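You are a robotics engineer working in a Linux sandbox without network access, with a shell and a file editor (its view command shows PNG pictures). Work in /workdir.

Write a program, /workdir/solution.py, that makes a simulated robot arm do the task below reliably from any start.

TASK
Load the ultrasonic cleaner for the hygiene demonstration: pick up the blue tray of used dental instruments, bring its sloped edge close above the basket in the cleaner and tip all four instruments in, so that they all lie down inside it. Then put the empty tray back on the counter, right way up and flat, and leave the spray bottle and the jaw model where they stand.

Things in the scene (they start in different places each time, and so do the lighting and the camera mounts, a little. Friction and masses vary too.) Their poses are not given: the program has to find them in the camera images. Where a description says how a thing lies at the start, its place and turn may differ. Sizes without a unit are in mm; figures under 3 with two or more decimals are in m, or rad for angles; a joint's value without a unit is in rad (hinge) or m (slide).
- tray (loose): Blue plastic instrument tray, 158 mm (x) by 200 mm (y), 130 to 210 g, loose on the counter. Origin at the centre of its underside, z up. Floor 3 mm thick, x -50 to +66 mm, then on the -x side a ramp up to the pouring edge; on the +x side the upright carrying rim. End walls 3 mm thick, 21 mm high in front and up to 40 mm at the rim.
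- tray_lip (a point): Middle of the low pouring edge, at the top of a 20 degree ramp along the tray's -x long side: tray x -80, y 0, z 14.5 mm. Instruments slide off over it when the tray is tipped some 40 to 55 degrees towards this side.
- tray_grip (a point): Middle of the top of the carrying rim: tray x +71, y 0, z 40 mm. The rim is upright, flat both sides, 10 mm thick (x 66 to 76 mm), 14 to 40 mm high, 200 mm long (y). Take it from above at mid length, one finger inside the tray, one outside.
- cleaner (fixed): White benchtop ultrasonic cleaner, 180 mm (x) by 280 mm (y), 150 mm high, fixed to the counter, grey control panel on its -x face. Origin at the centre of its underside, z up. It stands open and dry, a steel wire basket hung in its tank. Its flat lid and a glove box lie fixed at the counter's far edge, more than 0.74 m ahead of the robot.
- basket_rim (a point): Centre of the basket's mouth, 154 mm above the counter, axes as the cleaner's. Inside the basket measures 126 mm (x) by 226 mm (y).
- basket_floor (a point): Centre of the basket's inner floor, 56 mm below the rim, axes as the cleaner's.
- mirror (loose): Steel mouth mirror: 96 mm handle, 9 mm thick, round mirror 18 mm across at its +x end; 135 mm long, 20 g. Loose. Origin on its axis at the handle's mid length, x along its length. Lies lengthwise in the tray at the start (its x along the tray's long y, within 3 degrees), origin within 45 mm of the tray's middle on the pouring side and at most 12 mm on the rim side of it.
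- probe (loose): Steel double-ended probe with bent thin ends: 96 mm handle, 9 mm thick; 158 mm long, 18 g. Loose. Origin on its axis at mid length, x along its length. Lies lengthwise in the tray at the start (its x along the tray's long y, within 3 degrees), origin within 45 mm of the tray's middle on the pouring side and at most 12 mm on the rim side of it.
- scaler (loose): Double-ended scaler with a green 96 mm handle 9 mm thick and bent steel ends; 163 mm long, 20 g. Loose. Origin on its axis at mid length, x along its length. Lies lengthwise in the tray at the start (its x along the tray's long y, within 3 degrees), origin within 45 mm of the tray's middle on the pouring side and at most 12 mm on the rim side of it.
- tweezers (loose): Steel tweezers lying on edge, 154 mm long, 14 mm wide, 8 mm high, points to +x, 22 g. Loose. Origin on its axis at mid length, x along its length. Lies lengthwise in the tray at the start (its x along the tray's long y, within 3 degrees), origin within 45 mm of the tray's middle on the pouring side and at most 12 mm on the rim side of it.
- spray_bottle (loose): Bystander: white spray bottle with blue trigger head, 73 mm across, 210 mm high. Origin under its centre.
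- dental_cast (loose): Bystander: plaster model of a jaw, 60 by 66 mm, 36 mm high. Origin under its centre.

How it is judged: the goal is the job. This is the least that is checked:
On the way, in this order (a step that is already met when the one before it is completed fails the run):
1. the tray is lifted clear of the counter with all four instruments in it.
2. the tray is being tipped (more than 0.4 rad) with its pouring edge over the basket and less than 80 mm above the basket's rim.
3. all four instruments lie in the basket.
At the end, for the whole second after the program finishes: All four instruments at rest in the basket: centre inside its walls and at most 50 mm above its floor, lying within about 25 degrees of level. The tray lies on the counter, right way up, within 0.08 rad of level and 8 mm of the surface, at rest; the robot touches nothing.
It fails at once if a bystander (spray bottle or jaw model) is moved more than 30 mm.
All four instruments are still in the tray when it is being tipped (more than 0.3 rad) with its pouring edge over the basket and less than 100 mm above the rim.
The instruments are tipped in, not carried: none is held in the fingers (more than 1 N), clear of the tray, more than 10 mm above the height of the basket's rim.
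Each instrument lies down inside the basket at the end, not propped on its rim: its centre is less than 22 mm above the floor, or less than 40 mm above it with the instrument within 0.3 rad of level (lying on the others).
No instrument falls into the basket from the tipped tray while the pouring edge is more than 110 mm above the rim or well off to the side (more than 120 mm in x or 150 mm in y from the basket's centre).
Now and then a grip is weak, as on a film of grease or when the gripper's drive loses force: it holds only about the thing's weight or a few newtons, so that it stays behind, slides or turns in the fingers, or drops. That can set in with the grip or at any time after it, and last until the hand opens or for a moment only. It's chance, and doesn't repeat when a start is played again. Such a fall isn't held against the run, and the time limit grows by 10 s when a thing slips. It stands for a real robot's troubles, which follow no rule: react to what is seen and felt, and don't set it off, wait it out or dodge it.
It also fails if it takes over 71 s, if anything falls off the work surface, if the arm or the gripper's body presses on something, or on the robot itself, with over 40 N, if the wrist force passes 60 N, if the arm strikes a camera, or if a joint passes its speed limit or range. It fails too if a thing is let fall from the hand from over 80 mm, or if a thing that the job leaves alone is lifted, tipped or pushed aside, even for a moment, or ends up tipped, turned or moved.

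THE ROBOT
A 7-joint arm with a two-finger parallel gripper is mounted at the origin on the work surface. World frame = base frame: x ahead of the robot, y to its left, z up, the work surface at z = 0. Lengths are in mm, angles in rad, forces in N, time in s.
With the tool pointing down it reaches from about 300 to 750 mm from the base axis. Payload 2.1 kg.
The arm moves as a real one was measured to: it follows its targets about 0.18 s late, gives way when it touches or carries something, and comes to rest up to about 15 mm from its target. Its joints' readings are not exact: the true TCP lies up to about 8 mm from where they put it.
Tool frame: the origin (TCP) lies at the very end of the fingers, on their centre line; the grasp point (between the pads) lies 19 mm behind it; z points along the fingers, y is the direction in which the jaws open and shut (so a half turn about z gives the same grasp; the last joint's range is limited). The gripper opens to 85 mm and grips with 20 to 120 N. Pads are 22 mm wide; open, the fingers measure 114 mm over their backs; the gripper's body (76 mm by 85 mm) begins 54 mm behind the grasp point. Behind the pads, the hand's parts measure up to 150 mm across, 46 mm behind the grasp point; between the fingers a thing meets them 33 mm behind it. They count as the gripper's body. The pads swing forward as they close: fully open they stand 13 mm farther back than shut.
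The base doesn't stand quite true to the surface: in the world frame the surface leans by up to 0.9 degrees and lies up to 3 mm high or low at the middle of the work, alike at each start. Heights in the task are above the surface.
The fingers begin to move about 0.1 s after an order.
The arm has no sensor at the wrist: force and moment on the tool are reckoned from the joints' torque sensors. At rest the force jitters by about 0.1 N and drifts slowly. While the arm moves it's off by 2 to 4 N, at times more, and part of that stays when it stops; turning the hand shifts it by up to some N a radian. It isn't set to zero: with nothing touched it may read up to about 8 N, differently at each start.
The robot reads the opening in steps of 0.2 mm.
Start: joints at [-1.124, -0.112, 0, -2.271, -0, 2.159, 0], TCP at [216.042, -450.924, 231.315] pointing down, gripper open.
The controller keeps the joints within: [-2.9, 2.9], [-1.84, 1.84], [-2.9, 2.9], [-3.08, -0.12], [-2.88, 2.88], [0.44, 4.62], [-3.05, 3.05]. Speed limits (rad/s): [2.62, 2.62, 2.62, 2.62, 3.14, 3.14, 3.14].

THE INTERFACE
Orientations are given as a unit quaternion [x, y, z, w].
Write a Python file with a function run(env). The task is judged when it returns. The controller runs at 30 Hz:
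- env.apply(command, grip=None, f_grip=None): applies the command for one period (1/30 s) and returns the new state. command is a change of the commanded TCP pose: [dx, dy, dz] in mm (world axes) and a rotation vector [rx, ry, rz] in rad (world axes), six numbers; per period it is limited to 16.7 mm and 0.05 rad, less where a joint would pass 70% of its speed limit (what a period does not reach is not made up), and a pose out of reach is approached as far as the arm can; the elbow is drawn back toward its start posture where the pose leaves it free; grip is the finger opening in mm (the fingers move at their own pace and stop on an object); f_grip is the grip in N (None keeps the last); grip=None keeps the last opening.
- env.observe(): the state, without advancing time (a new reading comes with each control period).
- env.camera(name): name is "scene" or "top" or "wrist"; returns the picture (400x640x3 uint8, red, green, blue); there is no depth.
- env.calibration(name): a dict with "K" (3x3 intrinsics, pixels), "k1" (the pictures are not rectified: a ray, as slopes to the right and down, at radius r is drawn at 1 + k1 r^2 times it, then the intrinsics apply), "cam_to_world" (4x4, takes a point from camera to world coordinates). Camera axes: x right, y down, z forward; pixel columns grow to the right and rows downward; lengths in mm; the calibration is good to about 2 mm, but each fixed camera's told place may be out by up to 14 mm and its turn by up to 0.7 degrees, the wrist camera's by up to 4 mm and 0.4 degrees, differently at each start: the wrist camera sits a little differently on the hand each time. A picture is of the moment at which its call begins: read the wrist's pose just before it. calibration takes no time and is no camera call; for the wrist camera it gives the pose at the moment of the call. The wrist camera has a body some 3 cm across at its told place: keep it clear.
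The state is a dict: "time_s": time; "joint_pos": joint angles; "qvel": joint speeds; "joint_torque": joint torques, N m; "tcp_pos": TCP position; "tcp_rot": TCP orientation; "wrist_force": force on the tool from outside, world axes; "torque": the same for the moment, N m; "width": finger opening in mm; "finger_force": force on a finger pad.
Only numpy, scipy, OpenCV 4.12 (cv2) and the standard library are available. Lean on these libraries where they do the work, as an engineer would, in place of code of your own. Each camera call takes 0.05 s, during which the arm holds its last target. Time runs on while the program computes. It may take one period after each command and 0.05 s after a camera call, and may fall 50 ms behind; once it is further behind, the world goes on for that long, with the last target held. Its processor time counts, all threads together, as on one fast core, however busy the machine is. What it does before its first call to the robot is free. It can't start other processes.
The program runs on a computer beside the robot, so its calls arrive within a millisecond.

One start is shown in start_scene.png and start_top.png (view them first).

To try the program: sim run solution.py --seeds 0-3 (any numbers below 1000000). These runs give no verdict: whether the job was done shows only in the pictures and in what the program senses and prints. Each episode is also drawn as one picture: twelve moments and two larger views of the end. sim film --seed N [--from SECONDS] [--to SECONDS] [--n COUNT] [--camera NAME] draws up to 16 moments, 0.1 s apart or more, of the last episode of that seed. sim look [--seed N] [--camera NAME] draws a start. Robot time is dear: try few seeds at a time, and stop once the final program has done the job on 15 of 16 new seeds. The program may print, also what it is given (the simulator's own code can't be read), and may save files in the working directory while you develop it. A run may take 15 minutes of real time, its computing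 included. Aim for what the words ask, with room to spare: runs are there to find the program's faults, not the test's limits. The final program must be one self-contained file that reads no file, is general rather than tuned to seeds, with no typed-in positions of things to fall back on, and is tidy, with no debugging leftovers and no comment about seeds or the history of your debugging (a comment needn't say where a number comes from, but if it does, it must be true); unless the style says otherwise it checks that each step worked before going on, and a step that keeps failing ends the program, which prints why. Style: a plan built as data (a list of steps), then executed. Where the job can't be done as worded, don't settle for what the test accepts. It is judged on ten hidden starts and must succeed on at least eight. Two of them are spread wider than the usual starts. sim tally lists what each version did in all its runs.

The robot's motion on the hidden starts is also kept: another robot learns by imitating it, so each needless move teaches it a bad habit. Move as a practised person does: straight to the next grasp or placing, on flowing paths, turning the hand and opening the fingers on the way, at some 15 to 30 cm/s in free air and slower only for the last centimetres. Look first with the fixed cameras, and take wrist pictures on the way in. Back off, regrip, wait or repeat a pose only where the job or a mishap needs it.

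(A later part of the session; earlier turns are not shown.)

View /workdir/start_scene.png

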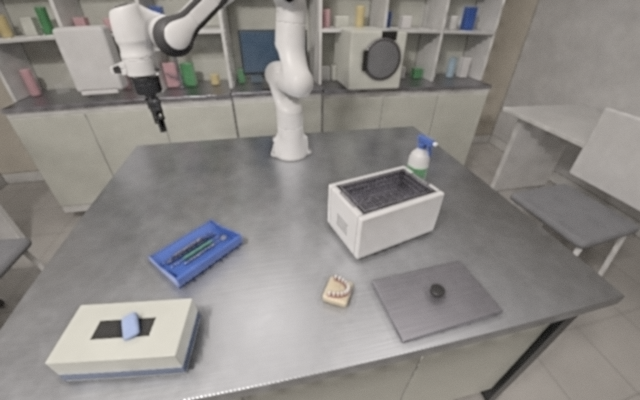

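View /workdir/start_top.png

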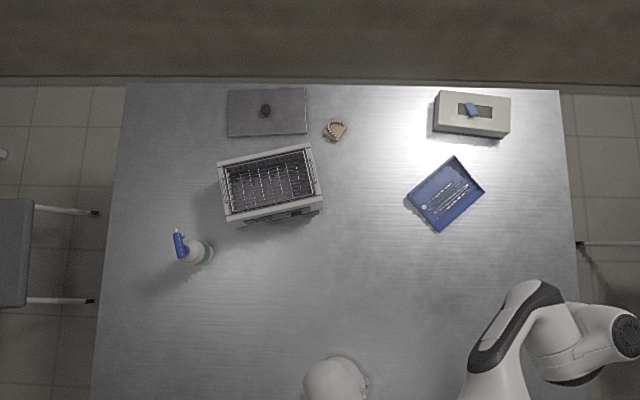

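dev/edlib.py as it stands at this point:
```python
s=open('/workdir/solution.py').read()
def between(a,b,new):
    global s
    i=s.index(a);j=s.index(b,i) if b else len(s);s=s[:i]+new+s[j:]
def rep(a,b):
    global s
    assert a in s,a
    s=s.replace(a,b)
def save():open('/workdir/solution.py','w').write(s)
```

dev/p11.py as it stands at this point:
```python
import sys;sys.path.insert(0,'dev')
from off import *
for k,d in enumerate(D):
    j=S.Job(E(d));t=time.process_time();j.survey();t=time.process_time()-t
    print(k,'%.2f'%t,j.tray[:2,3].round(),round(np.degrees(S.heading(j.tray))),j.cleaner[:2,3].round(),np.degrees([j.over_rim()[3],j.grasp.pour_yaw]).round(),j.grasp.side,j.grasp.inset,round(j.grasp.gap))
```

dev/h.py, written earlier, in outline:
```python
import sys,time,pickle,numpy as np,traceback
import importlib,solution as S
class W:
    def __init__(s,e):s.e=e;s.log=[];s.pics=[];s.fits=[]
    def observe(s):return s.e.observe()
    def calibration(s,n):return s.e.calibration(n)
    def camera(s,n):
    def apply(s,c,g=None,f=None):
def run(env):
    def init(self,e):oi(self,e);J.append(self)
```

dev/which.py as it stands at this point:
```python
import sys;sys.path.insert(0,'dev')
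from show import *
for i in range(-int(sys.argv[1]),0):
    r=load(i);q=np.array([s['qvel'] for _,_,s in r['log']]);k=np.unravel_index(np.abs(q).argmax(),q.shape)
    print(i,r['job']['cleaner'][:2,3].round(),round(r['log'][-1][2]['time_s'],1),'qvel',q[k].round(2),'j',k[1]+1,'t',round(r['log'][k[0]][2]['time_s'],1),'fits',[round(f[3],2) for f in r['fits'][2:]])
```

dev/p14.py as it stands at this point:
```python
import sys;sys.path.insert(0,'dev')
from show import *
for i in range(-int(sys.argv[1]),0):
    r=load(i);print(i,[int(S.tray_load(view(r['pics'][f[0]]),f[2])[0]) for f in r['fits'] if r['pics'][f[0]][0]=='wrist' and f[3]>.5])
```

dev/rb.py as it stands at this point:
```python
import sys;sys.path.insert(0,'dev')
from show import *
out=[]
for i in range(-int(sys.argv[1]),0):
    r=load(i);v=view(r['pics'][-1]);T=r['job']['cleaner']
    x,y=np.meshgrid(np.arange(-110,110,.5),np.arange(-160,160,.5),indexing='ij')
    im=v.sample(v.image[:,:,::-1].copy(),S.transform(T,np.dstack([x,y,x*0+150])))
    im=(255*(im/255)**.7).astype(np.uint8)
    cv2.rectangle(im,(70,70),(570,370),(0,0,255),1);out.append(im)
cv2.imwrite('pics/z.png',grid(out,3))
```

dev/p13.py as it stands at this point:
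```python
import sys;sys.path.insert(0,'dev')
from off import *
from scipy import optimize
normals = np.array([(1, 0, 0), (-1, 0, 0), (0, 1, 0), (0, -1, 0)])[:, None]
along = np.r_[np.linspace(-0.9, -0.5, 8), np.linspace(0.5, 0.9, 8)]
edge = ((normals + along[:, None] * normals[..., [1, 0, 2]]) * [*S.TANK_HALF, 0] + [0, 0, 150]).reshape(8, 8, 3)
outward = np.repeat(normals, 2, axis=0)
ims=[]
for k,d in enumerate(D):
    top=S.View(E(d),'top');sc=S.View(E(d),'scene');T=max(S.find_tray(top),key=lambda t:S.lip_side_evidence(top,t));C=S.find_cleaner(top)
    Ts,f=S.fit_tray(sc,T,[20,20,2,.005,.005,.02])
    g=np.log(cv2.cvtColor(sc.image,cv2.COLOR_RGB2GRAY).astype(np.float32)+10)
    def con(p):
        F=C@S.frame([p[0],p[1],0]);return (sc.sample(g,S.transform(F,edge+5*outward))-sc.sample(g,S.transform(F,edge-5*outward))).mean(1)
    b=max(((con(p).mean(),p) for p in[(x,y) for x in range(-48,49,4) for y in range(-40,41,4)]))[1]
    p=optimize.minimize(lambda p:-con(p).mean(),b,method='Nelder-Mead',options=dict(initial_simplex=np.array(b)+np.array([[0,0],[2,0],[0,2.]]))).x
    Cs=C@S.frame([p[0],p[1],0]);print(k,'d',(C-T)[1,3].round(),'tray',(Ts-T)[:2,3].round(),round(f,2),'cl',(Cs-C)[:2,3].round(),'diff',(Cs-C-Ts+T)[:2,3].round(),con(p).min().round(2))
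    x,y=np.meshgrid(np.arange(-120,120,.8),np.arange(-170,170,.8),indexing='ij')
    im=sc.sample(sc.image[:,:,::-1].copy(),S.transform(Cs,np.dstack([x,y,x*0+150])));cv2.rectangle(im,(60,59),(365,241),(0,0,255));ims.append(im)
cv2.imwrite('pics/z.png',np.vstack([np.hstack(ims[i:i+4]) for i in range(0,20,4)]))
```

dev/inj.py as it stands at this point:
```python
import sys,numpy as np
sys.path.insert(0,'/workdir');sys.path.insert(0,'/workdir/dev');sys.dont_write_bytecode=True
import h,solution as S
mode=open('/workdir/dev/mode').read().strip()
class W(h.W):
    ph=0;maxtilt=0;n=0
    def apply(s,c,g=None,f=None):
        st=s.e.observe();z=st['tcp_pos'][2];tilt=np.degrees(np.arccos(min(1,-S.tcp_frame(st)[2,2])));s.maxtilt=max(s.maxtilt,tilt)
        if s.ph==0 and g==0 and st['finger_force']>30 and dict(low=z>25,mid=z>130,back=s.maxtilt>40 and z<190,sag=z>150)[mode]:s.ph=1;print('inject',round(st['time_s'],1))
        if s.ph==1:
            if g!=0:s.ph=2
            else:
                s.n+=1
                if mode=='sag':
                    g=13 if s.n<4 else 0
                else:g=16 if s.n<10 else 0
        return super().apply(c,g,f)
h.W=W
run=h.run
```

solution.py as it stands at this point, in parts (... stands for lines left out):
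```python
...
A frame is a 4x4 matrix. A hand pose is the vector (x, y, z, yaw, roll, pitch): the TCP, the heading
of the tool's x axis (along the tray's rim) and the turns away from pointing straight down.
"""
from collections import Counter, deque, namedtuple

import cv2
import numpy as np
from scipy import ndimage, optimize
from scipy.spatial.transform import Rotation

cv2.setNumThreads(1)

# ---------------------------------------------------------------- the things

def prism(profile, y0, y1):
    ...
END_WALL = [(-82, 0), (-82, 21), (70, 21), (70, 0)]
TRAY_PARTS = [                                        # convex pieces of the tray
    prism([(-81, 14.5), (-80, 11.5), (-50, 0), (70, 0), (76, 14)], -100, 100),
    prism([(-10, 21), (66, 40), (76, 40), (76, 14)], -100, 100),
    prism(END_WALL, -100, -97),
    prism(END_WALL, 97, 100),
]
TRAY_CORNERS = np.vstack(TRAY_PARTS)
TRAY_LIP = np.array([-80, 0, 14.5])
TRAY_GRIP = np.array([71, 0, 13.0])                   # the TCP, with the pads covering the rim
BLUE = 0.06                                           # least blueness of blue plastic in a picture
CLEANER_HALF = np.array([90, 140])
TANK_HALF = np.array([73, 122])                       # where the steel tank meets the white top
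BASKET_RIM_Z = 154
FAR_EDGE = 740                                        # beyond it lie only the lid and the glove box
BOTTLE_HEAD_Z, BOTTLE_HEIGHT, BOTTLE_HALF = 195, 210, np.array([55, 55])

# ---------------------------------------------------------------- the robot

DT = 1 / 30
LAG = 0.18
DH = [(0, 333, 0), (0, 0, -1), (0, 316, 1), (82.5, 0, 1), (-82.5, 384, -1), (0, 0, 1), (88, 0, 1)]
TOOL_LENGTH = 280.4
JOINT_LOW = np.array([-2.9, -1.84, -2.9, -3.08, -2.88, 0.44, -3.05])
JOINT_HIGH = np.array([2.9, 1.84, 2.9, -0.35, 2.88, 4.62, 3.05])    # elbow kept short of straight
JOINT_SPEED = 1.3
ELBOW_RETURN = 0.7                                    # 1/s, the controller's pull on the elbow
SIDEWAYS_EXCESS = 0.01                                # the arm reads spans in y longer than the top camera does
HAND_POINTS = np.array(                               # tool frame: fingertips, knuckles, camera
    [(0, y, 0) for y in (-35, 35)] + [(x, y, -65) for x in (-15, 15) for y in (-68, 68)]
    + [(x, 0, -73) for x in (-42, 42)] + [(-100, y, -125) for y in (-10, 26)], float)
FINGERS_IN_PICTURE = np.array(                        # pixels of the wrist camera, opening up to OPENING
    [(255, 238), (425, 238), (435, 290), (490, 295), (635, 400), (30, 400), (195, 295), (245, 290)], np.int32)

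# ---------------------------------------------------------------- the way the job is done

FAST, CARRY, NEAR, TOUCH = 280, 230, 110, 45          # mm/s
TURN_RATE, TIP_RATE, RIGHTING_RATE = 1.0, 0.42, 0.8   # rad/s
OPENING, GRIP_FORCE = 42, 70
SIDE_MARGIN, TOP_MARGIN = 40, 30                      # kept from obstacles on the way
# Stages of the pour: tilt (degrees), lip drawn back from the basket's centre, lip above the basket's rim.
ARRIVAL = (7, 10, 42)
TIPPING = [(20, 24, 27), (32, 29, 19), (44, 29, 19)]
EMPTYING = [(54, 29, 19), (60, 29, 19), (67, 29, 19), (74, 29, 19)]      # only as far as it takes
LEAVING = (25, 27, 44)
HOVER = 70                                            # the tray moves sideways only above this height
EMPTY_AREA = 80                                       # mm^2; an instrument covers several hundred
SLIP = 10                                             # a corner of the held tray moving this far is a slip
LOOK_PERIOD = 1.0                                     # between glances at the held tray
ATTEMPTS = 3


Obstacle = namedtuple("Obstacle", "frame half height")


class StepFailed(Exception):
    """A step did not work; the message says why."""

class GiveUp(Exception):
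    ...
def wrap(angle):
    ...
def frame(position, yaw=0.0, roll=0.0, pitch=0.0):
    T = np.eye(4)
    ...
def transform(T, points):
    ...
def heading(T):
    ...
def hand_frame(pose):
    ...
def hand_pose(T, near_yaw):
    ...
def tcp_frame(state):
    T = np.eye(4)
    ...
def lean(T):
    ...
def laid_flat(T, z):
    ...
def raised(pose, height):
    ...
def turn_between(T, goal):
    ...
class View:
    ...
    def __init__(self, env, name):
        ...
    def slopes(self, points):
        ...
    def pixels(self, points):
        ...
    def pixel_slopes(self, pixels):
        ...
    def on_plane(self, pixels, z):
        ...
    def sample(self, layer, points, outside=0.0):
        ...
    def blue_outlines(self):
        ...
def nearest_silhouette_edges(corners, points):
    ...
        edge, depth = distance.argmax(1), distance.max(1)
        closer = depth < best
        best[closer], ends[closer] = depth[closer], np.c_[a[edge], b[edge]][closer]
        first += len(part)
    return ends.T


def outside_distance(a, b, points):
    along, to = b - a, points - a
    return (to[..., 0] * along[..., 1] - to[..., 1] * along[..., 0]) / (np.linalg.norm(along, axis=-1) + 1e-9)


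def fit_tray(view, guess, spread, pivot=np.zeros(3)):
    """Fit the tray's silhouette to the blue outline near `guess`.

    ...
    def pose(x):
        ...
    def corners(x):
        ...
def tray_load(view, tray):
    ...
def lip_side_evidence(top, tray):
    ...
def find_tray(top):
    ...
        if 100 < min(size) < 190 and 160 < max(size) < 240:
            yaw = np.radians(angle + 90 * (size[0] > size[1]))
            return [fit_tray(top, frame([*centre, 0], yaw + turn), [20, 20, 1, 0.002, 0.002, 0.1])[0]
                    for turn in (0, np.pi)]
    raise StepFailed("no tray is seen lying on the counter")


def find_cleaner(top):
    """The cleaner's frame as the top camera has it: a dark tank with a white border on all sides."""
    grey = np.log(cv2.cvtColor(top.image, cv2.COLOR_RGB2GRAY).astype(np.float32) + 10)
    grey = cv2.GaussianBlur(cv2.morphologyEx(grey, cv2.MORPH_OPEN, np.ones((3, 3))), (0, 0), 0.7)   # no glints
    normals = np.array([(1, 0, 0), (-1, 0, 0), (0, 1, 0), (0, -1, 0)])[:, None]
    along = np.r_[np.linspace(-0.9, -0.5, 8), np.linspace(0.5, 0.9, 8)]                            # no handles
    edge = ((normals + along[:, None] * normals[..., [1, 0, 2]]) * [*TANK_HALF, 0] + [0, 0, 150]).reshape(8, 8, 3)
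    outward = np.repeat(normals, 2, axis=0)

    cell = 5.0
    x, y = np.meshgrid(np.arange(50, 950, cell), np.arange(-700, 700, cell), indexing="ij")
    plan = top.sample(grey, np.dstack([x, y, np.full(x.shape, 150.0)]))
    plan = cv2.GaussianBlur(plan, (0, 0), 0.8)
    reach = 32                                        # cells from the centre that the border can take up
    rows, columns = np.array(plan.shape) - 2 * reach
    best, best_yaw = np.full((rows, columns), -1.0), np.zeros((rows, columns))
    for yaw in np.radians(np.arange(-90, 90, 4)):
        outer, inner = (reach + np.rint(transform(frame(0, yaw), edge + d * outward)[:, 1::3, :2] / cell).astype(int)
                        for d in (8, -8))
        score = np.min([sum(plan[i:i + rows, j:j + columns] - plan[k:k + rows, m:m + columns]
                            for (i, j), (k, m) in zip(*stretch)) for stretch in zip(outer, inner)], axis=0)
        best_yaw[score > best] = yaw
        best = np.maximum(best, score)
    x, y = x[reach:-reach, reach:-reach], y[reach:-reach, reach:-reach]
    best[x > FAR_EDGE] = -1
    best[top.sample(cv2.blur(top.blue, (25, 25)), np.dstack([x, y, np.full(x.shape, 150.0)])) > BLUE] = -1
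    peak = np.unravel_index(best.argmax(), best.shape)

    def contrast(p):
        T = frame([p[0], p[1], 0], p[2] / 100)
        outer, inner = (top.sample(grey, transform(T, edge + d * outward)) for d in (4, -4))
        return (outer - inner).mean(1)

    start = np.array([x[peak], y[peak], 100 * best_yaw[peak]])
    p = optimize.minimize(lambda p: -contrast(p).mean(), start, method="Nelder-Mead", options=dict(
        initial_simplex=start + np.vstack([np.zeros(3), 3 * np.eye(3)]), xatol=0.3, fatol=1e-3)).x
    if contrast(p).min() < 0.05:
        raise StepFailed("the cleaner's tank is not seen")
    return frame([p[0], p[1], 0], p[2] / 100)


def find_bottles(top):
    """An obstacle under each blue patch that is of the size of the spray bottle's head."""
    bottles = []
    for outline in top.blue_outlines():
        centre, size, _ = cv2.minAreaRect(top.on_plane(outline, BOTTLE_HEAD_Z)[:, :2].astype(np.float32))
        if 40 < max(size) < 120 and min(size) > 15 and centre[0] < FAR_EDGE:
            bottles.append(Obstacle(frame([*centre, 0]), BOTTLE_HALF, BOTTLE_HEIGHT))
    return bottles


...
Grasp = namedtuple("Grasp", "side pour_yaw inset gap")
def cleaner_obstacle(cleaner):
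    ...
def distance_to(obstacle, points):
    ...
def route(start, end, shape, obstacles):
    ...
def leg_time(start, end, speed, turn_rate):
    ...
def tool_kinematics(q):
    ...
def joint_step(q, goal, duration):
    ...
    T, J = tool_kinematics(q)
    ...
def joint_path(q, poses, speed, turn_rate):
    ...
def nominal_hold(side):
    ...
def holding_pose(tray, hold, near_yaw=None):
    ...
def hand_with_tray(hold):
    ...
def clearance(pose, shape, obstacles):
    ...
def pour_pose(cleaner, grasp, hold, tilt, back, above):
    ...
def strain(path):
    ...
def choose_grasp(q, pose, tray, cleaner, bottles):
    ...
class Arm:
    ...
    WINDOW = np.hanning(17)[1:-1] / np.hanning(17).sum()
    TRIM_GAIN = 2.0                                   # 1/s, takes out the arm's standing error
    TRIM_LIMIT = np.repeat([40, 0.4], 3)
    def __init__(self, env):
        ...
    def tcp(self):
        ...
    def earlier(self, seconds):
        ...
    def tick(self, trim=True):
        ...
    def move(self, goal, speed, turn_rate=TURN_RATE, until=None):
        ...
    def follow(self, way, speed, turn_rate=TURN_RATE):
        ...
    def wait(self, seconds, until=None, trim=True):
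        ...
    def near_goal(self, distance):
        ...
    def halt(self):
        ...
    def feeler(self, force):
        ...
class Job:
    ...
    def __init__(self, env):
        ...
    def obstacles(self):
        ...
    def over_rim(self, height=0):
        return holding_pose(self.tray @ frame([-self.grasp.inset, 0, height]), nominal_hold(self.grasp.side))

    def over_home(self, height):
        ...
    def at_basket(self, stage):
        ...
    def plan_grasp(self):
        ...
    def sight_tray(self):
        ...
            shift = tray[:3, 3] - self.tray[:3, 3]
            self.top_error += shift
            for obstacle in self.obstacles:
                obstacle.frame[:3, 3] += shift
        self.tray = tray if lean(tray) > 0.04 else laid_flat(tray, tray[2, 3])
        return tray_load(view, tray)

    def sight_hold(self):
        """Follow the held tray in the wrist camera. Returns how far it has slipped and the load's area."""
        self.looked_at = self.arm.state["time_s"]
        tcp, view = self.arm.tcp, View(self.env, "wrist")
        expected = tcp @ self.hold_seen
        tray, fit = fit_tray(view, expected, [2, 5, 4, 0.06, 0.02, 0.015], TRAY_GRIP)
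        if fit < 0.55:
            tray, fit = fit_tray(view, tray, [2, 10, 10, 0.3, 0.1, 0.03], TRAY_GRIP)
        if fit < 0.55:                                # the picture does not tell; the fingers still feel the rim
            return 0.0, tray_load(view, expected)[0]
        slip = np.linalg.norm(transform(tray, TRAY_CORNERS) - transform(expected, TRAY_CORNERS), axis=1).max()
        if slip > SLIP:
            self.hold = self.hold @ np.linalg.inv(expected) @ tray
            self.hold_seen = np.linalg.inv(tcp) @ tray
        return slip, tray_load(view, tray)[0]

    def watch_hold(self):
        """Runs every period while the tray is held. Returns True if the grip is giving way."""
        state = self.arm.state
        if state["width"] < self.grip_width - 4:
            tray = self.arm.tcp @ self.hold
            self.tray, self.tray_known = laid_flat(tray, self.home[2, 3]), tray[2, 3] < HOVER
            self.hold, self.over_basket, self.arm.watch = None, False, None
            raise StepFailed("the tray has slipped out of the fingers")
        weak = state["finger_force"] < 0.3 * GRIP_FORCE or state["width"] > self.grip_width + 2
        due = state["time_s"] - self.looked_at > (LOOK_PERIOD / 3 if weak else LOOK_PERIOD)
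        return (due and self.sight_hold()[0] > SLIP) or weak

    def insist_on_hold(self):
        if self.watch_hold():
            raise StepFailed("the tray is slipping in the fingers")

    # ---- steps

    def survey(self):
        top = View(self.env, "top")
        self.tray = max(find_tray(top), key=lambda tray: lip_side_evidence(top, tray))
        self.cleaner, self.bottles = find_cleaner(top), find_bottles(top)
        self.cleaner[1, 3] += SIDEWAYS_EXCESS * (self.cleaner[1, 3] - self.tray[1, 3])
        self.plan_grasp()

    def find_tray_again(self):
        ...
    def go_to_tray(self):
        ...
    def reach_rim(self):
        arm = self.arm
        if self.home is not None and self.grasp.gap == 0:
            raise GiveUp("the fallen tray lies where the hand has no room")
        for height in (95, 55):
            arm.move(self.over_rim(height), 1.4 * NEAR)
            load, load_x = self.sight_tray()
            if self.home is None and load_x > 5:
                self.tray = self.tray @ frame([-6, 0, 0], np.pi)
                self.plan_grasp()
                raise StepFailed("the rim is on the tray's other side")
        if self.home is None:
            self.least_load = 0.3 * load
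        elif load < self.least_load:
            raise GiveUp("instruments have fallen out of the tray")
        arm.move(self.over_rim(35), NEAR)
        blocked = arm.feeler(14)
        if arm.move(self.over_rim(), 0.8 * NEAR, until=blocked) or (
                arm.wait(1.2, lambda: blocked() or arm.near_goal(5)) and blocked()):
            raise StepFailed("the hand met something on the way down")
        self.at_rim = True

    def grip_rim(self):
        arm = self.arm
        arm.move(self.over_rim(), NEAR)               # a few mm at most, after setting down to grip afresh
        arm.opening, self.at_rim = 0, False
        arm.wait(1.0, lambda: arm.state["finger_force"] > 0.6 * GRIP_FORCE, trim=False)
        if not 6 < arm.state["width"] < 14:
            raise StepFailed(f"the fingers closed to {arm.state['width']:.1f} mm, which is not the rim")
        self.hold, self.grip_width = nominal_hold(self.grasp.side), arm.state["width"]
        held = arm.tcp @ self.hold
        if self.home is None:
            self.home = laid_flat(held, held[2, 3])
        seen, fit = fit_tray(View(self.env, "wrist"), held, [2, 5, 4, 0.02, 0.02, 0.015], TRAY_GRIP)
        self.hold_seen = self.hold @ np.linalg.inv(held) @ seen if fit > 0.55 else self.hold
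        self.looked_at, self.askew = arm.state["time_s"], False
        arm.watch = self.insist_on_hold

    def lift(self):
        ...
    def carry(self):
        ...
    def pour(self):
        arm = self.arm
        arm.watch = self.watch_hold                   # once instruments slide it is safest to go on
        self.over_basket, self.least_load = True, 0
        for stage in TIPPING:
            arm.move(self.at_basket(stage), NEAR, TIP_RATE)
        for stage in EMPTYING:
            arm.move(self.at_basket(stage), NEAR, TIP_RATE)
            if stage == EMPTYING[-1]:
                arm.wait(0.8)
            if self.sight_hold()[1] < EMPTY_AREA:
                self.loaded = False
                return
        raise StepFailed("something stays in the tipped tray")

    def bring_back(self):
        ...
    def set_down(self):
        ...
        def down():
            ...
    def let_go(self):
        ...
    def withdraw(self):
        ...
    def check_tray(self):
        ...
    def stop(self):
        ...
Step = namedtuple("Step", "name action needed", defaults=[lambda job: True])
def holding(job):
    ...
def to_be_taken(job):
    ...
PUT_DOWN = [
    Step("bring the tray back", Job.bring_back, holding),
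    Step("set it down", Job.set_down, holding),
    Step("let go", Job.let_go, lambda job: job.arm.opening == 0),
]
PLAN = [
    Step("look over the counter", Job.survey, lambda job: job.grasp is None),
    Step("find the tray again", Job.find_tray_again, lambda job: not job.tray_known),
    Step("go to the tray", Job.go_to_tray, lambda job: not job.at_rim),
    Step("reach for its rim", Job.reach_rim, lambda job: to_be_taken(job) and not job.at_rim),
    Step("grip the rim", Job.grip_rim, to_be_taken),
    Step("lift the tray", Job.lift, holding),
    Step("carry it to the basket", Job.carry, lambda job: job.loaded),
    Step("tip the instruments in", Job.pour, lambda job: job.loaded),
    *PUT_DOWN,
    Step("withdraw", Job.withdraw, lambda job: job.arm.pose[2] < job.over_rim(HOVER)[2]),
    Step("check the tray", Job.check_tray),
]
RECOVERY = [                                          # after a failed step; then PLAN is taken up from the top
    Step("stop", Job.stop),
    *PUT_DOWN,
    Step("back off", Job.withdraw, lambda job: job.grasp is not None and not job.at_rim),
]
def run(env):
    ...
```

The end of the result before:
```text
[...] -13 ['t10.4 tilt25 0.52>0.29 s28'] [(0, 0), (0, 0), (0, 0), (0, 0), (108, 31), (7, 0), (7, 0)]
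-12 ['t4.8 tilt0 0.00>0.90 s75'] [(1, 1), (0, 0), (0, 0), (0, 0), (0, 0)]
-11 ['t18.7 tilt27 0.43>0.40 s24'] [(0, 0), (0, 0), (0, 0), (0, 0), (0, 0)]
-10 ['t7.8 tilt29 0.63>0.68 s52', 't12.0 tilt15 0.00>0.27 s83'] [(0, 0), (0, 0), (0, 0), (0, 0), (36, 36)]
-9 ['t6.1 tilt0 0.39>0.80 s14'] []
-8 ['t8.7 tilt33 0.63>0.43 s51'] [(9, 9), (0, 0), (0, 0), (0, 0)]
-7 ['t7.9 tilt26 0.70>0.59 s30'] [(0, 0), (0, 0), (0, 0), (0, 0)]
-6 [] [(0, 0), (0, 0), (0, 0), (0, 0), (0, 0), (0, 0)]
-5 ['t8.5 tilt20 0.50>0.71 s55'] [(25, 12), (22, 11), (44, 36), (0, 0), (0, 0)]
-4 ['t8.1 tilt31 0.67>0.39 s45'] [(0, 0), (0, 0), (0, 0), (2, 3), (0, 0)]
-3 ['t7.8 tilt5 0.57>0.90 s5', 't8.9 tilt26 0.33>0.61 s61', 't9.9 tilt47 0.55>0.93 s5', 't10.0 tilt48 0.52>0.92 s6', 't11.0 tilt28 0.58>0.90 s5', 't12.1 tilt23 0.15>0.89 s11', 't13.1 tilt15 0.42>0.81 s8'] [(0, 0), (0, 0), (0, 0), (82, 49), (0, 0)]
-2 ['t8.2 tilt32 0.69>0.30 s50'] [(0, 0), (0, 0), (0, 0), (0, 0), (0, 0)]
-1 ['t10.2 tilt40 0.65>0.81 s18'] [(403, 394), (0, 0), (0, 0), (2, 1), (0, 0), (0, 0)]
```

```bash
cd /workdir/dev; cat > ed10.py <<'E'
from edlib import *
rep('from scipy import ndimage, optimize','from scipy import optimize')
between('SIDEWAYS_EXCESS = 0.01','HAND_POINTS =','''# Measured: per mm of y between two things, the arm reads this much more x and y between them than the top camera.
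SPAN_EXCESS = np.array([0.012, 0.01])
''')
rep('self.cleaner[1, 3] += SIDEWAYS_EXCESS *','self.cleaner[:2, 3] += SPAN_EXCESS *')
rep('EMPTY_AREA = 80 ','EMPTY_AREA = 100');rep('SLIP = 10 ','SLIP = 13 ')
between('    def sight_hold','    def insist_on_hold','''    def sight_hold(self):
        """Look at the held tray and follow it if it has slipped. Returns whether it has, and the load's area."""
        self.looked_at = self.arm.state["time_s"]
        tcp, view = self.arm.tcp, View(self.env, "wrist")
        expected = tcp @ self.hold_seen
        steady, steady_fit = fit_tray(view, expected, [0.3, 0.3, 0.3, 0.002, 0.002, 0.002], TRAY_GRIP)
        if steady_fit < 0.55:
            moved, moved_fit = fit_tray(view, expected, [2, 6, 6, 0.1, 0.03, 0.015], TRAY_GRIP)
            slip = np.linalg.norm(transform(moved, TRAY_CORNERS) - transform(expected, TRAY_CORNERS), axis=1).max()
            if slip > SLIP and moved_fit > max(0.75, steady_fit + 0.3):   # instruments on the lip spoil both fits
                self.hold = self.hold @ np.linalg.inv(expected) @ moved
                self.hold_seen = np.linalg.inv(tcp) @ moved
                return True, tray_load(view, moved)[0]
        return False, tray_load(view, steady)[0]

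    def feel_hold(self):
        """Fails if the fingers have lost the rim. Returns True if they press it only weakly."""
        state = self.arm.state
        if state["width"] < self.grip_width - 4:
            tray = self.arm.tcp @ self.hold
            self.tray, self.tray_known = laid_flat(tray, self.home[2, 3]), tray[2, 3] < HOVER
            self.hold, self.over_basket, self.arm.watch = None, False, None
            raise StepFailed("the tray has slipped out of the fingers")
        return state["finger_force"] < 0.3 * GRIP_FORCE or state["width"] > self.grip_width + 2

    def watch_hold(self):
        """Feel the grip and now and then glance at the tray. Returns True if the grip is giving way."""
        weak = self.feel_hold()
        due = self.arm.state["time_s"] - self.looked_at > (LOOK_PERIOD / 3 if weak else LOOK_PERIOD)
        return (due and self.sight_hold()[0]) or weak

''')
rep('"the tray is slipping in the fingers"','"the grip on the tray is giving way"')
rep('arm.watch = self.watch_hold                   # once','arm.watch = self.feel_hold                    # once')
rep('[2, 5, 4, 0.02, 0.02, 0.015]','[2, 4, 2, 0.004, 0.004, 0.01]')
rep('arm.wait(1.0, lambda: arm.state["finger_force"]','arm.wait(0.7, lambda: arm.state["finger_force"]')
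between('def find_cleaner','def find_bottles','''def tank_edge(margin):
    """Points `margin` outside the tank's edge in the cleaner's frame: eight stretches clear of the handles."""
    normals = np.array([(1, 0, 0), (-1, 0, 0), (0, 1, 0), (0, -1, 0)])[:, None]
    along = np.r_[np.linspace(-0.9, -0.5, 8), np.linspace(0.5, 0.9, 8)][:, None] * normals[..., [1, 0, 2]]
    return ((normals + along) * [*TANK_HALF, 0] + margin * normals + [0, 0, CLEANER_TOP_Z]).reshape(8, 8, 3)


def search_tank(top, grey):
    """Rough x, y and yaw of the tank: where its weakest stretch of edge is strongest."""
    cell, reach = 5.0, 32                             # the edge stays within `reach` cells of the centre
    x, y = np.meshgrid(np.arange(50, FAR_EDGE + cell * reach, cell), np.arange(-700, 700, cell), indexing="ij")
    grid = np.dstack([x, y, np.full(x.shape, CLEANER_TOP_Z)])
    plan = cv2.GaussianBlur(top.sample(grey, grid), (0, 0), 0.8)
    centres = grid[reach:-reach, reach:-reach]

    def brightness(stretch):
        """Summed over the stretch's points, for every centre at once."""
        cells = reach + np.rint(stretch[1::3, :2] / cell).astype(int)
        return sum(plan[i:i + centres.shape[0], j:j + centres.shape[1]] for i, j in cells)

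    yaws = np.radians(np.arange(-90, 90, 4))
    scores = np.array([np.min([brightness(outer) - brightness(inner) for outer, inner in zip(
        transform(frame(0, yaw), tank_edge(8)), transform(frame(0, yaw), tank_edge(-8)))], axis=0) for yaw in yaws])
    scores[:, top.sample(cv2.blur(top.blue, (25, 25)), centres) > BLUE] = -np.inf        # that is the tray
    k, i, j = np.unravel_index(scores.argmax(), scores.shape)
    return np.r_[centres[i, j, :2], yaws[k]]


def find_cleaner(top):
    """The cleaner's frame as the top camera has it: a dark tank with a white border on all sides."""
    grey = np.log(cv2.cvtColor(top.image, cv2.COLOR_RGB2GRAY).astype(np.float32) + 10)
    grey = cv2.GaussianBlur(cv2.morphologyEx(grey, cv2.MORPH_OPEN, np.ones((3, 3))), (0, 0), 0.7)   # no glints
    outer, inner = tank_edge(4), tank_edge(-4)

    def contrast(p):
        T = frame([p[0], p[1], 0], p[2])
        return (top.sample(grey, transform(T, outer)) - top.sample(grey, transform(T, inner))).mean(1)

    start = search_tank(top, grey)
    simplex = start + np.vstack([np.zeros(3), np.diag([3, 3, 0.03])])
    p = optimize.minimize(lambda p: -contrast(p).mean(), start, method="Nelder-Mead",
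                          options=dict(initial_simplex=simplex, xatol=0.3, fatol=1e-3)).x
    if contrast(p).min() < 0.05:
        raise StepFailed("the cleaner's tank is not seen")
    return frame([p[0], p[1], 0], p[2])


''')
rep('BASKET_RIM_Z = 154\n','CLEANER_TOP_Z, BASKET_RIM_Z = 150, 154\n')
rep('''def outside_distance(a, b, points):
''','''def outside_distance(a, b, points):
    """How far the points lie outside the edges a-b of a convex hull; negative inside."""
''')
rep('''ATTEMPTS = 3


Obstacle''','''ATTEMPTS = 3

Obstacle''')
save()
E
python3 ed10.py; cd ..; python3 dev/p11.py; awk 'length>120' solution.py; sed -n '/- planning/,/def tick/p' solution.py
```

```text
0 0.21 [ 566. -211.] 38 [561. 204.] [-52.  76.] -1 0 25
1 0.16 [514. 160.] 38 [ 484. -196.] [-52. -77.] -1 0 25
2 0.18 [561. 238.] -110 [ 476. -225.] [-20. -88.] 1 0 25
3 0.18 [557. -97.] -28 [537. 207.] [62. 78.] 1 0 25
4 0.20 [ 504. -278.] 52 [564. 220.] [-38.  77.] -1 0 25
5 0.20 [510. 151.] 49 [ 467. -217.] [-41. -97.] -1 0 25
6 0.23 [ 633. -103.] -153 [538. 205.] [-63. -93.] 1 0 25
7 0.20 [418. 316.] -99 [ 492. -178.] [ -9. -98.] 1 0 25
8 0.23 [ 598. -137.] -156 [532. 246.] [-66. -82.] 1 0 25
9 0.18 [486. 137.] -34 [ 544. -165.] [ 56. -82.] 1 0 25
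10 0.16 [460. -67.] 69 [498. 218.] [-21.  77.] -1 10 16
11 0.16 [ 547. -153.] 120 [572. 198.] [30. 79.] -1 0 25
12 0.15 [431. 280.] -36 [ 494. -225.] [  54. -100.] 1 0 25
13 0.16 [527. 147.] 139 [ 486. -160.] [49. 83.] -1 0 25
14 0.16 [475. 140.] 116 [ 524. -191.] [ 26. -79.] -1 0 25
15 0.15 [ 480. -237.] -37 [556. 248.] [53. 77.] 1 0 25
16 0.16 [499.  94.] 74 [ 514. -262.] [-16. -94.] -1 0 25
17 0.17 [ 508. -195.] -130 [551. 206.] [-40. -94.] 1 0 25
18 0.16 [450. 288.] -123 [ 554. -195.] [ -33. -102.] 1 0 25
19 0.16 [447. 338.] 13 [ 504. -174.] [-77. -94.] -1 0 25
# ---------------------------------------------------------------- planning

# side: +1 if the tool's x axis is the tray's +y, else -1. inset: the hand comes down this far towards the
# tray's middle, to keep off a thing behind the rim. gap: what is then left between the hand and that thing.
Grasp = namedtuple("Grasp", "side pour_yaw inset gap")


def cleaner_obstacle(cleaner):
    return Obstacle(cleaner, CLEANER_HALF, BASKET_RIM_Z)


def distance_to(obstacle, points):
    local = (points - obstacle.frame[:3, 3]) @ obstacle.frame[:3, :2]
    return np.linalg.norm(np.maximum(np.abs(local) - obstacle.half, 0), axis=-1)


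def route(start, end, shape, obstacles):
    """The shortest way from start to end that lifts `shape` (tool frame) over the obstacles."""
    share = np.linspace(0, 1, 21)
    poses = start + share[:, None] * (end - start)
    points = np.array([transform(hand_frame(pose), shape) for pose in poses])
    lift = np.zeros(len(share))
    for obstacle in obstacles:
        close = distance_to(obstacle, points) < SIDE_MARGIN
        lift = np.maximum(lift, np.where(close, obstacle.height + TOP_MARGIN - points[..., 2], 0).max(1))
    way, i = [raised(start, lift[0])], 0
    while i < len(share) - 1:                         # a string pulled taut over the needed heights
        slope = (lift[i + 1:] - lift[i]) / (share[i + 1:] - share[i])
        i += 1 + np.flatnonzero(slope > slope.max() - 1e-6)[-1]
        way.append(raised(poses[i], lift[i]))
    return way + [end]


def leg_time(start, end, speed, turn_rate):
    return max(np.linalg.norm(end[:3] - start[:3]) / speed, np.linalg.norm(end[3:] - start[3:]) / turn_rate)


def tool_kinematics(q):
    """Tool frame and Jacobian (m, rad) at the joint angles q."""
    T, axes, origins = np.eye(4), np.empty((7, 3)), np.empty((7, 3))
    for i, ((a, d, s), cq, sq) in enumerate(zip(DH, np.cos(q), np.sin(q))):
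        c = 1 - abs(s)
        T = T @ np.array([[cq, -sq, 0, a], [sq * c, cq * c, -s, -s * d], [sq * s, cq * s, c, c * d], [0, 0, 0, 1]])
        axes[i], origins[i] = T[:3, 2], T[:3, 3]
    T[:3, 3] += TOOL_LENGTH * T[:3, 2]
    return T, np.vstack([np.cross(axes, T[:3, 3] - origins).T / 1000, axes.T])


def joint_step(q, goal, duration):
    """The joint angles that the controller would take on to move the tool to the nearby frame `goal`."""
    T, J = tool_kinematics(q)
    pull = np.zeros(7)
    pull[2] = -q[2] * min(ELBOW_RETURN * duration, 0.5)
    error = np.r_[(goal[:3, 3] - T[:3, 3]) / 1000, turn_between(T, goal)] - J @ pull
    return q + pull + J.T @ np.linalg.solve(J @ J.T + 2e-4 * np.eye(6), error)


def joint_path(q, poses, speed, turn_rate):
    """Predicted joint angles along the poses."""
    path = [q]
    for start, end in zip(poses, poses[1:]):
        count = int(np.ceil(leg_time(start, end, 100, 0.3 if abs(start[4] - end[4]) < 0.05 else 0.12))) or 1
        for k in range(1, count + 1):
            goal = hand_frame(start + (end - start) * k / count)
            path.append(joint_step(path[-1], goal, leg_time(start, end, speed, turn_rate) / count))
    return np.array(path)


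def nominal_hold(side):
    """The tray's frame in the tool frame when the rim is held as intended."""
    return np.linalg.inv(frame(TRAY_GRIP, side * np.pi / 2, np.pi))


def holding_pose(tray, hold, near_yaw=None):
    """The hand pose for the tray's frame; by default with the last joint within half a turn of its middle."""
    tool = tray @ np.linalg.inv(hold)
    return hand_pose(tool, np.arctan2(tool[1, 3], tool[0, 3]) if near_yaw is None else near_yaw)


def hand_with_tray(hold):
    underside = [(x, y, 0) for x in np.linspace(-82, 76, 5) for y in np.linspace(-100, 100, 7)]
    return np.vstack([HAND_POINTS, transform(hold, np.array(underside))])


def clearance(pose, shape, obstacles):
    """The least sideways distance from `shape` (tool frame) to the obstacles that stand as high."""
    points = transform(hand_frame(pose), shape)
    return min((distance_to(o, points[points[:, 2] < o.height + 15]).min(initial=np.inf) for o in obstacles),
               default=np.inf)


def pour_pose(cleaner, grasp, hold, tilt, back, above):
    """The hand pose that tips the held tray by `tilt` degrees with its lip over the basket."""
    to_rim = grasp.pour_yaw - grasp.side * np.pi / 2
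    lip = cleaner[:3, 3] + [back * np.cos(to_rim), back * np.sin(to_rim), BASKET_RIM_Z + above]
    return holding_pose(frame(lip, to_rim, pitch=-np.radians(tilt)) @ frame(-TRAY_LIP), hold, grasp.pour_yaw)


def strain(path):
    """How awkward a joint path is: its length, and how near it comes to a joint's stop or a singular posture."""
    room = np.minimum(path - JOINT_LOW, JOINT_HIGH - path).min()
    agility = np.linalg.svd([tool_kinematics(q)[1] for q in path[::-2]], compute_uv=False).min()
    return np.abs(np.diff(path, axis=0)).max(1).sum() + 30 * max(0.2 - room, 0) + 100 * max(0.07 - agility, 0)


def choose_grasp(q, pose, tray, cleaner, bottles):
    """Of both ways to take the rim and both long sides of the basket, the easiest for the arm."""
    options, obstacles = [], [cleaner_obstacle(cleaner)] + bottles
    for side in (1, -1):
        hold = nominal_hold(side)
        gaps = {inset: min(clearance(holding_pose(tray @ frame([-inset, 0, 0]), hold), HAND_POINTS, obstacles), 25)
                for inset in (0, 10)}
        inset = max(gaps, key=gaps.get) if gaps[0] < 15 else 0
        take = holding_pose(tray, hold)
        reach = joint_path(q, [pose, take], FAST, TURN_RATE)
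        reach_cost = strain(reach) + 0.5 * abs(take[3] - pose[3]) + 0.5 * (25 - gaps[inset])
        for long_side in (0, np.pi):
            square = take[3] + wrap(heading(cleaner) + long_side - heading(tray))
            # Tipping towards the base can straighten the wrist; a slightly skew lip steers round that.
            for skew in (0, -0.15, 0.15) if np.cos(heading(cleaner) + long_side) > 0 else (0,):
                grasp = Grasp(side, square + skew, inset, gaps[inset])
                tipping = [pour_pose(cleaner, grasp, hold, *stage) for stage in [ARRIVAL] + TIPPING + EMPTYING[:2]]
                pour = joint_path(reach[-1], [take] + tipping, CARRY, TIP_RATE)
                bottle_gap = min(clearance(p, hand_with_tray(hold), bottles) for p in tipping[:2])
                pour_cost = 2 * strain(pour) + abs(grasp.pour_yaw - take[3]) + 0.5 * max(25 - bottle_gap, 0)
                options.append((reach_cost + pour_cost + 10 * abs(skew), grasp))
    return min(options, key=lambda option: option[0])[1]


# ---------------------------------------------------------------- moving


class Arm:
    """Streams straight legs through a smoothing window, so that one move flows into the next."""

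    WINDOW = np.hanning(17)[1:-1] / np.hanning(17).sum()
    TRIM_GAIN = 2.0                                   # 1/s, takes out the arm's standing error
    TRIM_LIMIT = np.repeat([40, 0.4], 3)

    def __init__(self, env):
        self.env, self.state = env, env.observe()
        self.sent = tcp_frame(self.state)
        self.pose = hand_pose(self.sent, 0)
        self.recent = deque([self.pose] * len(self.WINDOW), len(self.WINDOW))
        self.history = deque([np.r_[self.state["time_s"], self.pose]], 15)
        self.joints = self.state["joint_pos"]         # predicted for self.pose, the head of the move
        self.trim = np.zeros(6)
        self.opening = None
        self.watch = None                             # called every period; raises StepFailed

    @property
    def tcp(self):
        return tcp_frame(self.state)

    def earlier(self, seconds):
        times, *columns = np.array(self.history).T
        return np.array([np.interp(self.state["time_s"] - seconds, times, column) for column in columns])

    def tick(self, trim=True):
```

```bash
cd /workdir/dev; cat > ed11.py <<'E'
from edlib import *
between('# side: +1 if','\n\ndef cleaner_obstacle','''# side: +1 if the tool's x axis is the tray's +y, else -1. hold: the tray's frame in the tool frame.
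# inset: the hand comes down this far towards the tray's middle. gap: between the hand and the nearest thing.
Grasp = namedtuple("Grasp", "side hold inset gap pour_yaw")
''')
between('def nominal_hold','def holding_pose','')
between('def choose_grasp','        take = holding_pose','''def grasp_with_room(tray, side, obstacles):
    """The grasp at the rim's middle, or as little off it as leaves the hand room beside a tall thing."""
    grasps = []
    for inset, along in GRASP_OFFSETS:
        hold = np.linalg.inv(frame(TRAY_GRIP + [0, along, 0], side * np.pi / 2, np.pi))
        gap = clearance(holding_pose(tray @ frame([-inset, 0, 0]), hold), HAND_POINTS, obstacles)
        grasps.append(Grasp(side, hold, inset, gap, None))
    return max(grasps, key=lambda grasp: min(grasp.gap, HAND_ROOM))


def choose_grasp(q, pose, tray, cleaner, bottles):
    """Of both ways to take the rim and both long sides of the basket, the easiest for the arm."""
    options = []
    for side in (1, -1):
        grasp = grasp_with_room(tray, side, [cleaner_obstacle(cleaner)] + bottles)
        hold = grasp.hold
''')
rep('0.5 * (25 - gaps[inset])','0.5 * max(25 - grasp.gap, 0)')
rep('Grasp(side, square + skew, inset, gaps[inset])','grasp._replace(pour_yaw=square + skew)')
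rep('nominal_hold(self.grasp.side)','self.grasp.hold')
rep('''# Stages of the pour''','''HAND_ROOM = 12                                        # kept from obstacles at the grasp
GRASP_OFFSETS = [(0, 0), (10, 0), (10, 20), (10, -20), (10, 40), (10, -40)]      # into the tray, along the rim
# Stages of the pour''')
between('        if self.home is not None and self.grasp.gap','            load, load_x','''        if self.home is not None and self.grasp.gap == 0:
            raise GiveUp("the fallen tray lies where the hand has no room")
        blocked = arm.feeler(15)

        def descend(height, speed):
            if arm.move(self.over_rim(height), speed, until=blocked):
                raise StepFailed("the hand met something on the way down")

        for height in (95, 55):
            descend(height, 1.4 * NEAR)
''')
between('        arm.move(self.over_rim(35), NEAR)','        self.at_rim = True','''        descend(35, NEAR)
        descend(0, 0.8 * NEAR)
        arm.wait(1.2, lambda: blocked() or arm.near_goal(5))
        if blocked() or not arm.near_goal(9):
            raise StepFailed("the fingers do not get down round the rim")
''')
save()
E
python3 ed11.py; cd ..; python3 dev/p11.py | sed -n '10,12p'; cat > dev/off40.py <<'E'
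import sys
sys.path.insert(0,'/workdir');sys.path.insert(0,'/workdir/dev');sys.dont_write_bytecode=True
import h,solution as S
S.GRASP_OFFSETS=[(10,int(open('/workdir/dev/mode').read()))]
run=h.run
E
sed -i "s/,j.grasp)/,j.grasp.side,j.grasp.inset,round(j.grasp.gap))/" dev/h.py
echo 40 > dev/mode; sim run dev/off40.py --seeds 11; echo -40 > dev/mode; sim run dev/off40.py --seeds 14;  sim run dev/h.py --seeds 106; python3 dev/which.py 3; python3 dev/p14.py 3; python3 dev/rb.py 3
```

View /workdir/pics/z.png

```text
9 0.18 [486. 137.] -34 [ 544. -165.] [ 56. -82.] 1 0 28
10 0.21 [460. -67.] 69 [498. 218.] [-21.  77.] -1 10 16
11 0.19 [ 547. -153.] 120 [572. 198.] [30. 79.] -1 0 94
seed 11: ran (18.63 s, 0.07 s of it while the program computed)
  peaks (forces smoothed over 0.04 s; joint_speed as a share of its limit): {'wrist_N': 5.91, 'joint_speed': 0.43}
  printed:
    Done: the tray is empty and back on the counter.
    t_end 14.3333 tray [485.64 -74.36   3.05] 70.0 cleaner [524.3  216.45   1.38] -1 10 11
seed 11 drawn, picture: /workdir/pics/film_54_11.png
1 run
seed 14: ran (19.96 s, 0.07 s of it while the program computed)
  peaks (forces smoothed over 0.04 s; joint_speed as a share of its limit): {'wrist_N': 5.01, 'joint_speed': 0.47}
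  printed:
    Done: the tray is empty and back on the counter.
    t_end 15.5917 tray [491.86 116.34   6.76] 119.0 cleaner [ 536.71 -203.14    5.12] -1 10 131
seed 14 drawn, picture: /workdir/pics/film_55_14.png
1 run
seed 106: ran (20.22 s, 0.06 s of it while the program computed)
  peaks (forces smoothed over 0.04 s; joint_speed as a share of its limit): {'wrist_N': 5.42, 'joint_speed': 0.49}
  printed:
    5.1 s, 'lift the tray' failed: the grip on the tray is giving way.
    Done: the tray is empty and back on the counter.
    t_end 15.6917 tray [513.91 276.67  -0.15] -81.0 cleaner [ 551.61 -242.09    0.45] 1 0 179
seed 106 drawn, picture: /workdir/pics/film_56_106.png
1 run
-3 [524. 216.] 17.3 qvel 1.34 j 7 t 15.8 fits [0.91, 0.85, 0.88, 0.73, 0.7, 0.53, 0.72, 0.48, 0.64, 0.81, 0.52, 0.85, 0.93]
-2 [ 537. -203.] 18.6 qvel -1.46 j 5 t 10.7 fits [0.89, 0.89, 0.66, 0.31, 0.71, 0.27, 0.7, 0.63, 0.63, 0.58, 0.71, 0.43, 0.9, 0.91]
-1 [ 552. -242.] 18.9 qvel -1.33 j 7 t 17.2 fits [0.91, 0.89, 0.67, 0.7, 0.69, 0.62, 0.45, 0.93, 0.42, 0.93, 0.42, 0.88, 0.42, 0.92, 0.52, 0.92, 0.93]
-3 [1518, 2102, 1965, 1900, 1924, 0, 0, 0, 0, 0, 0, 0]
-2 [3330, 3368, 2798, 2872, 3499, 18, 6, 0, 0, 0, 0]
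-1 [3119, 2816, 3084, 3026, 2972, 3048, 2857, 0, 0, 0, 13, 0, 0]
```

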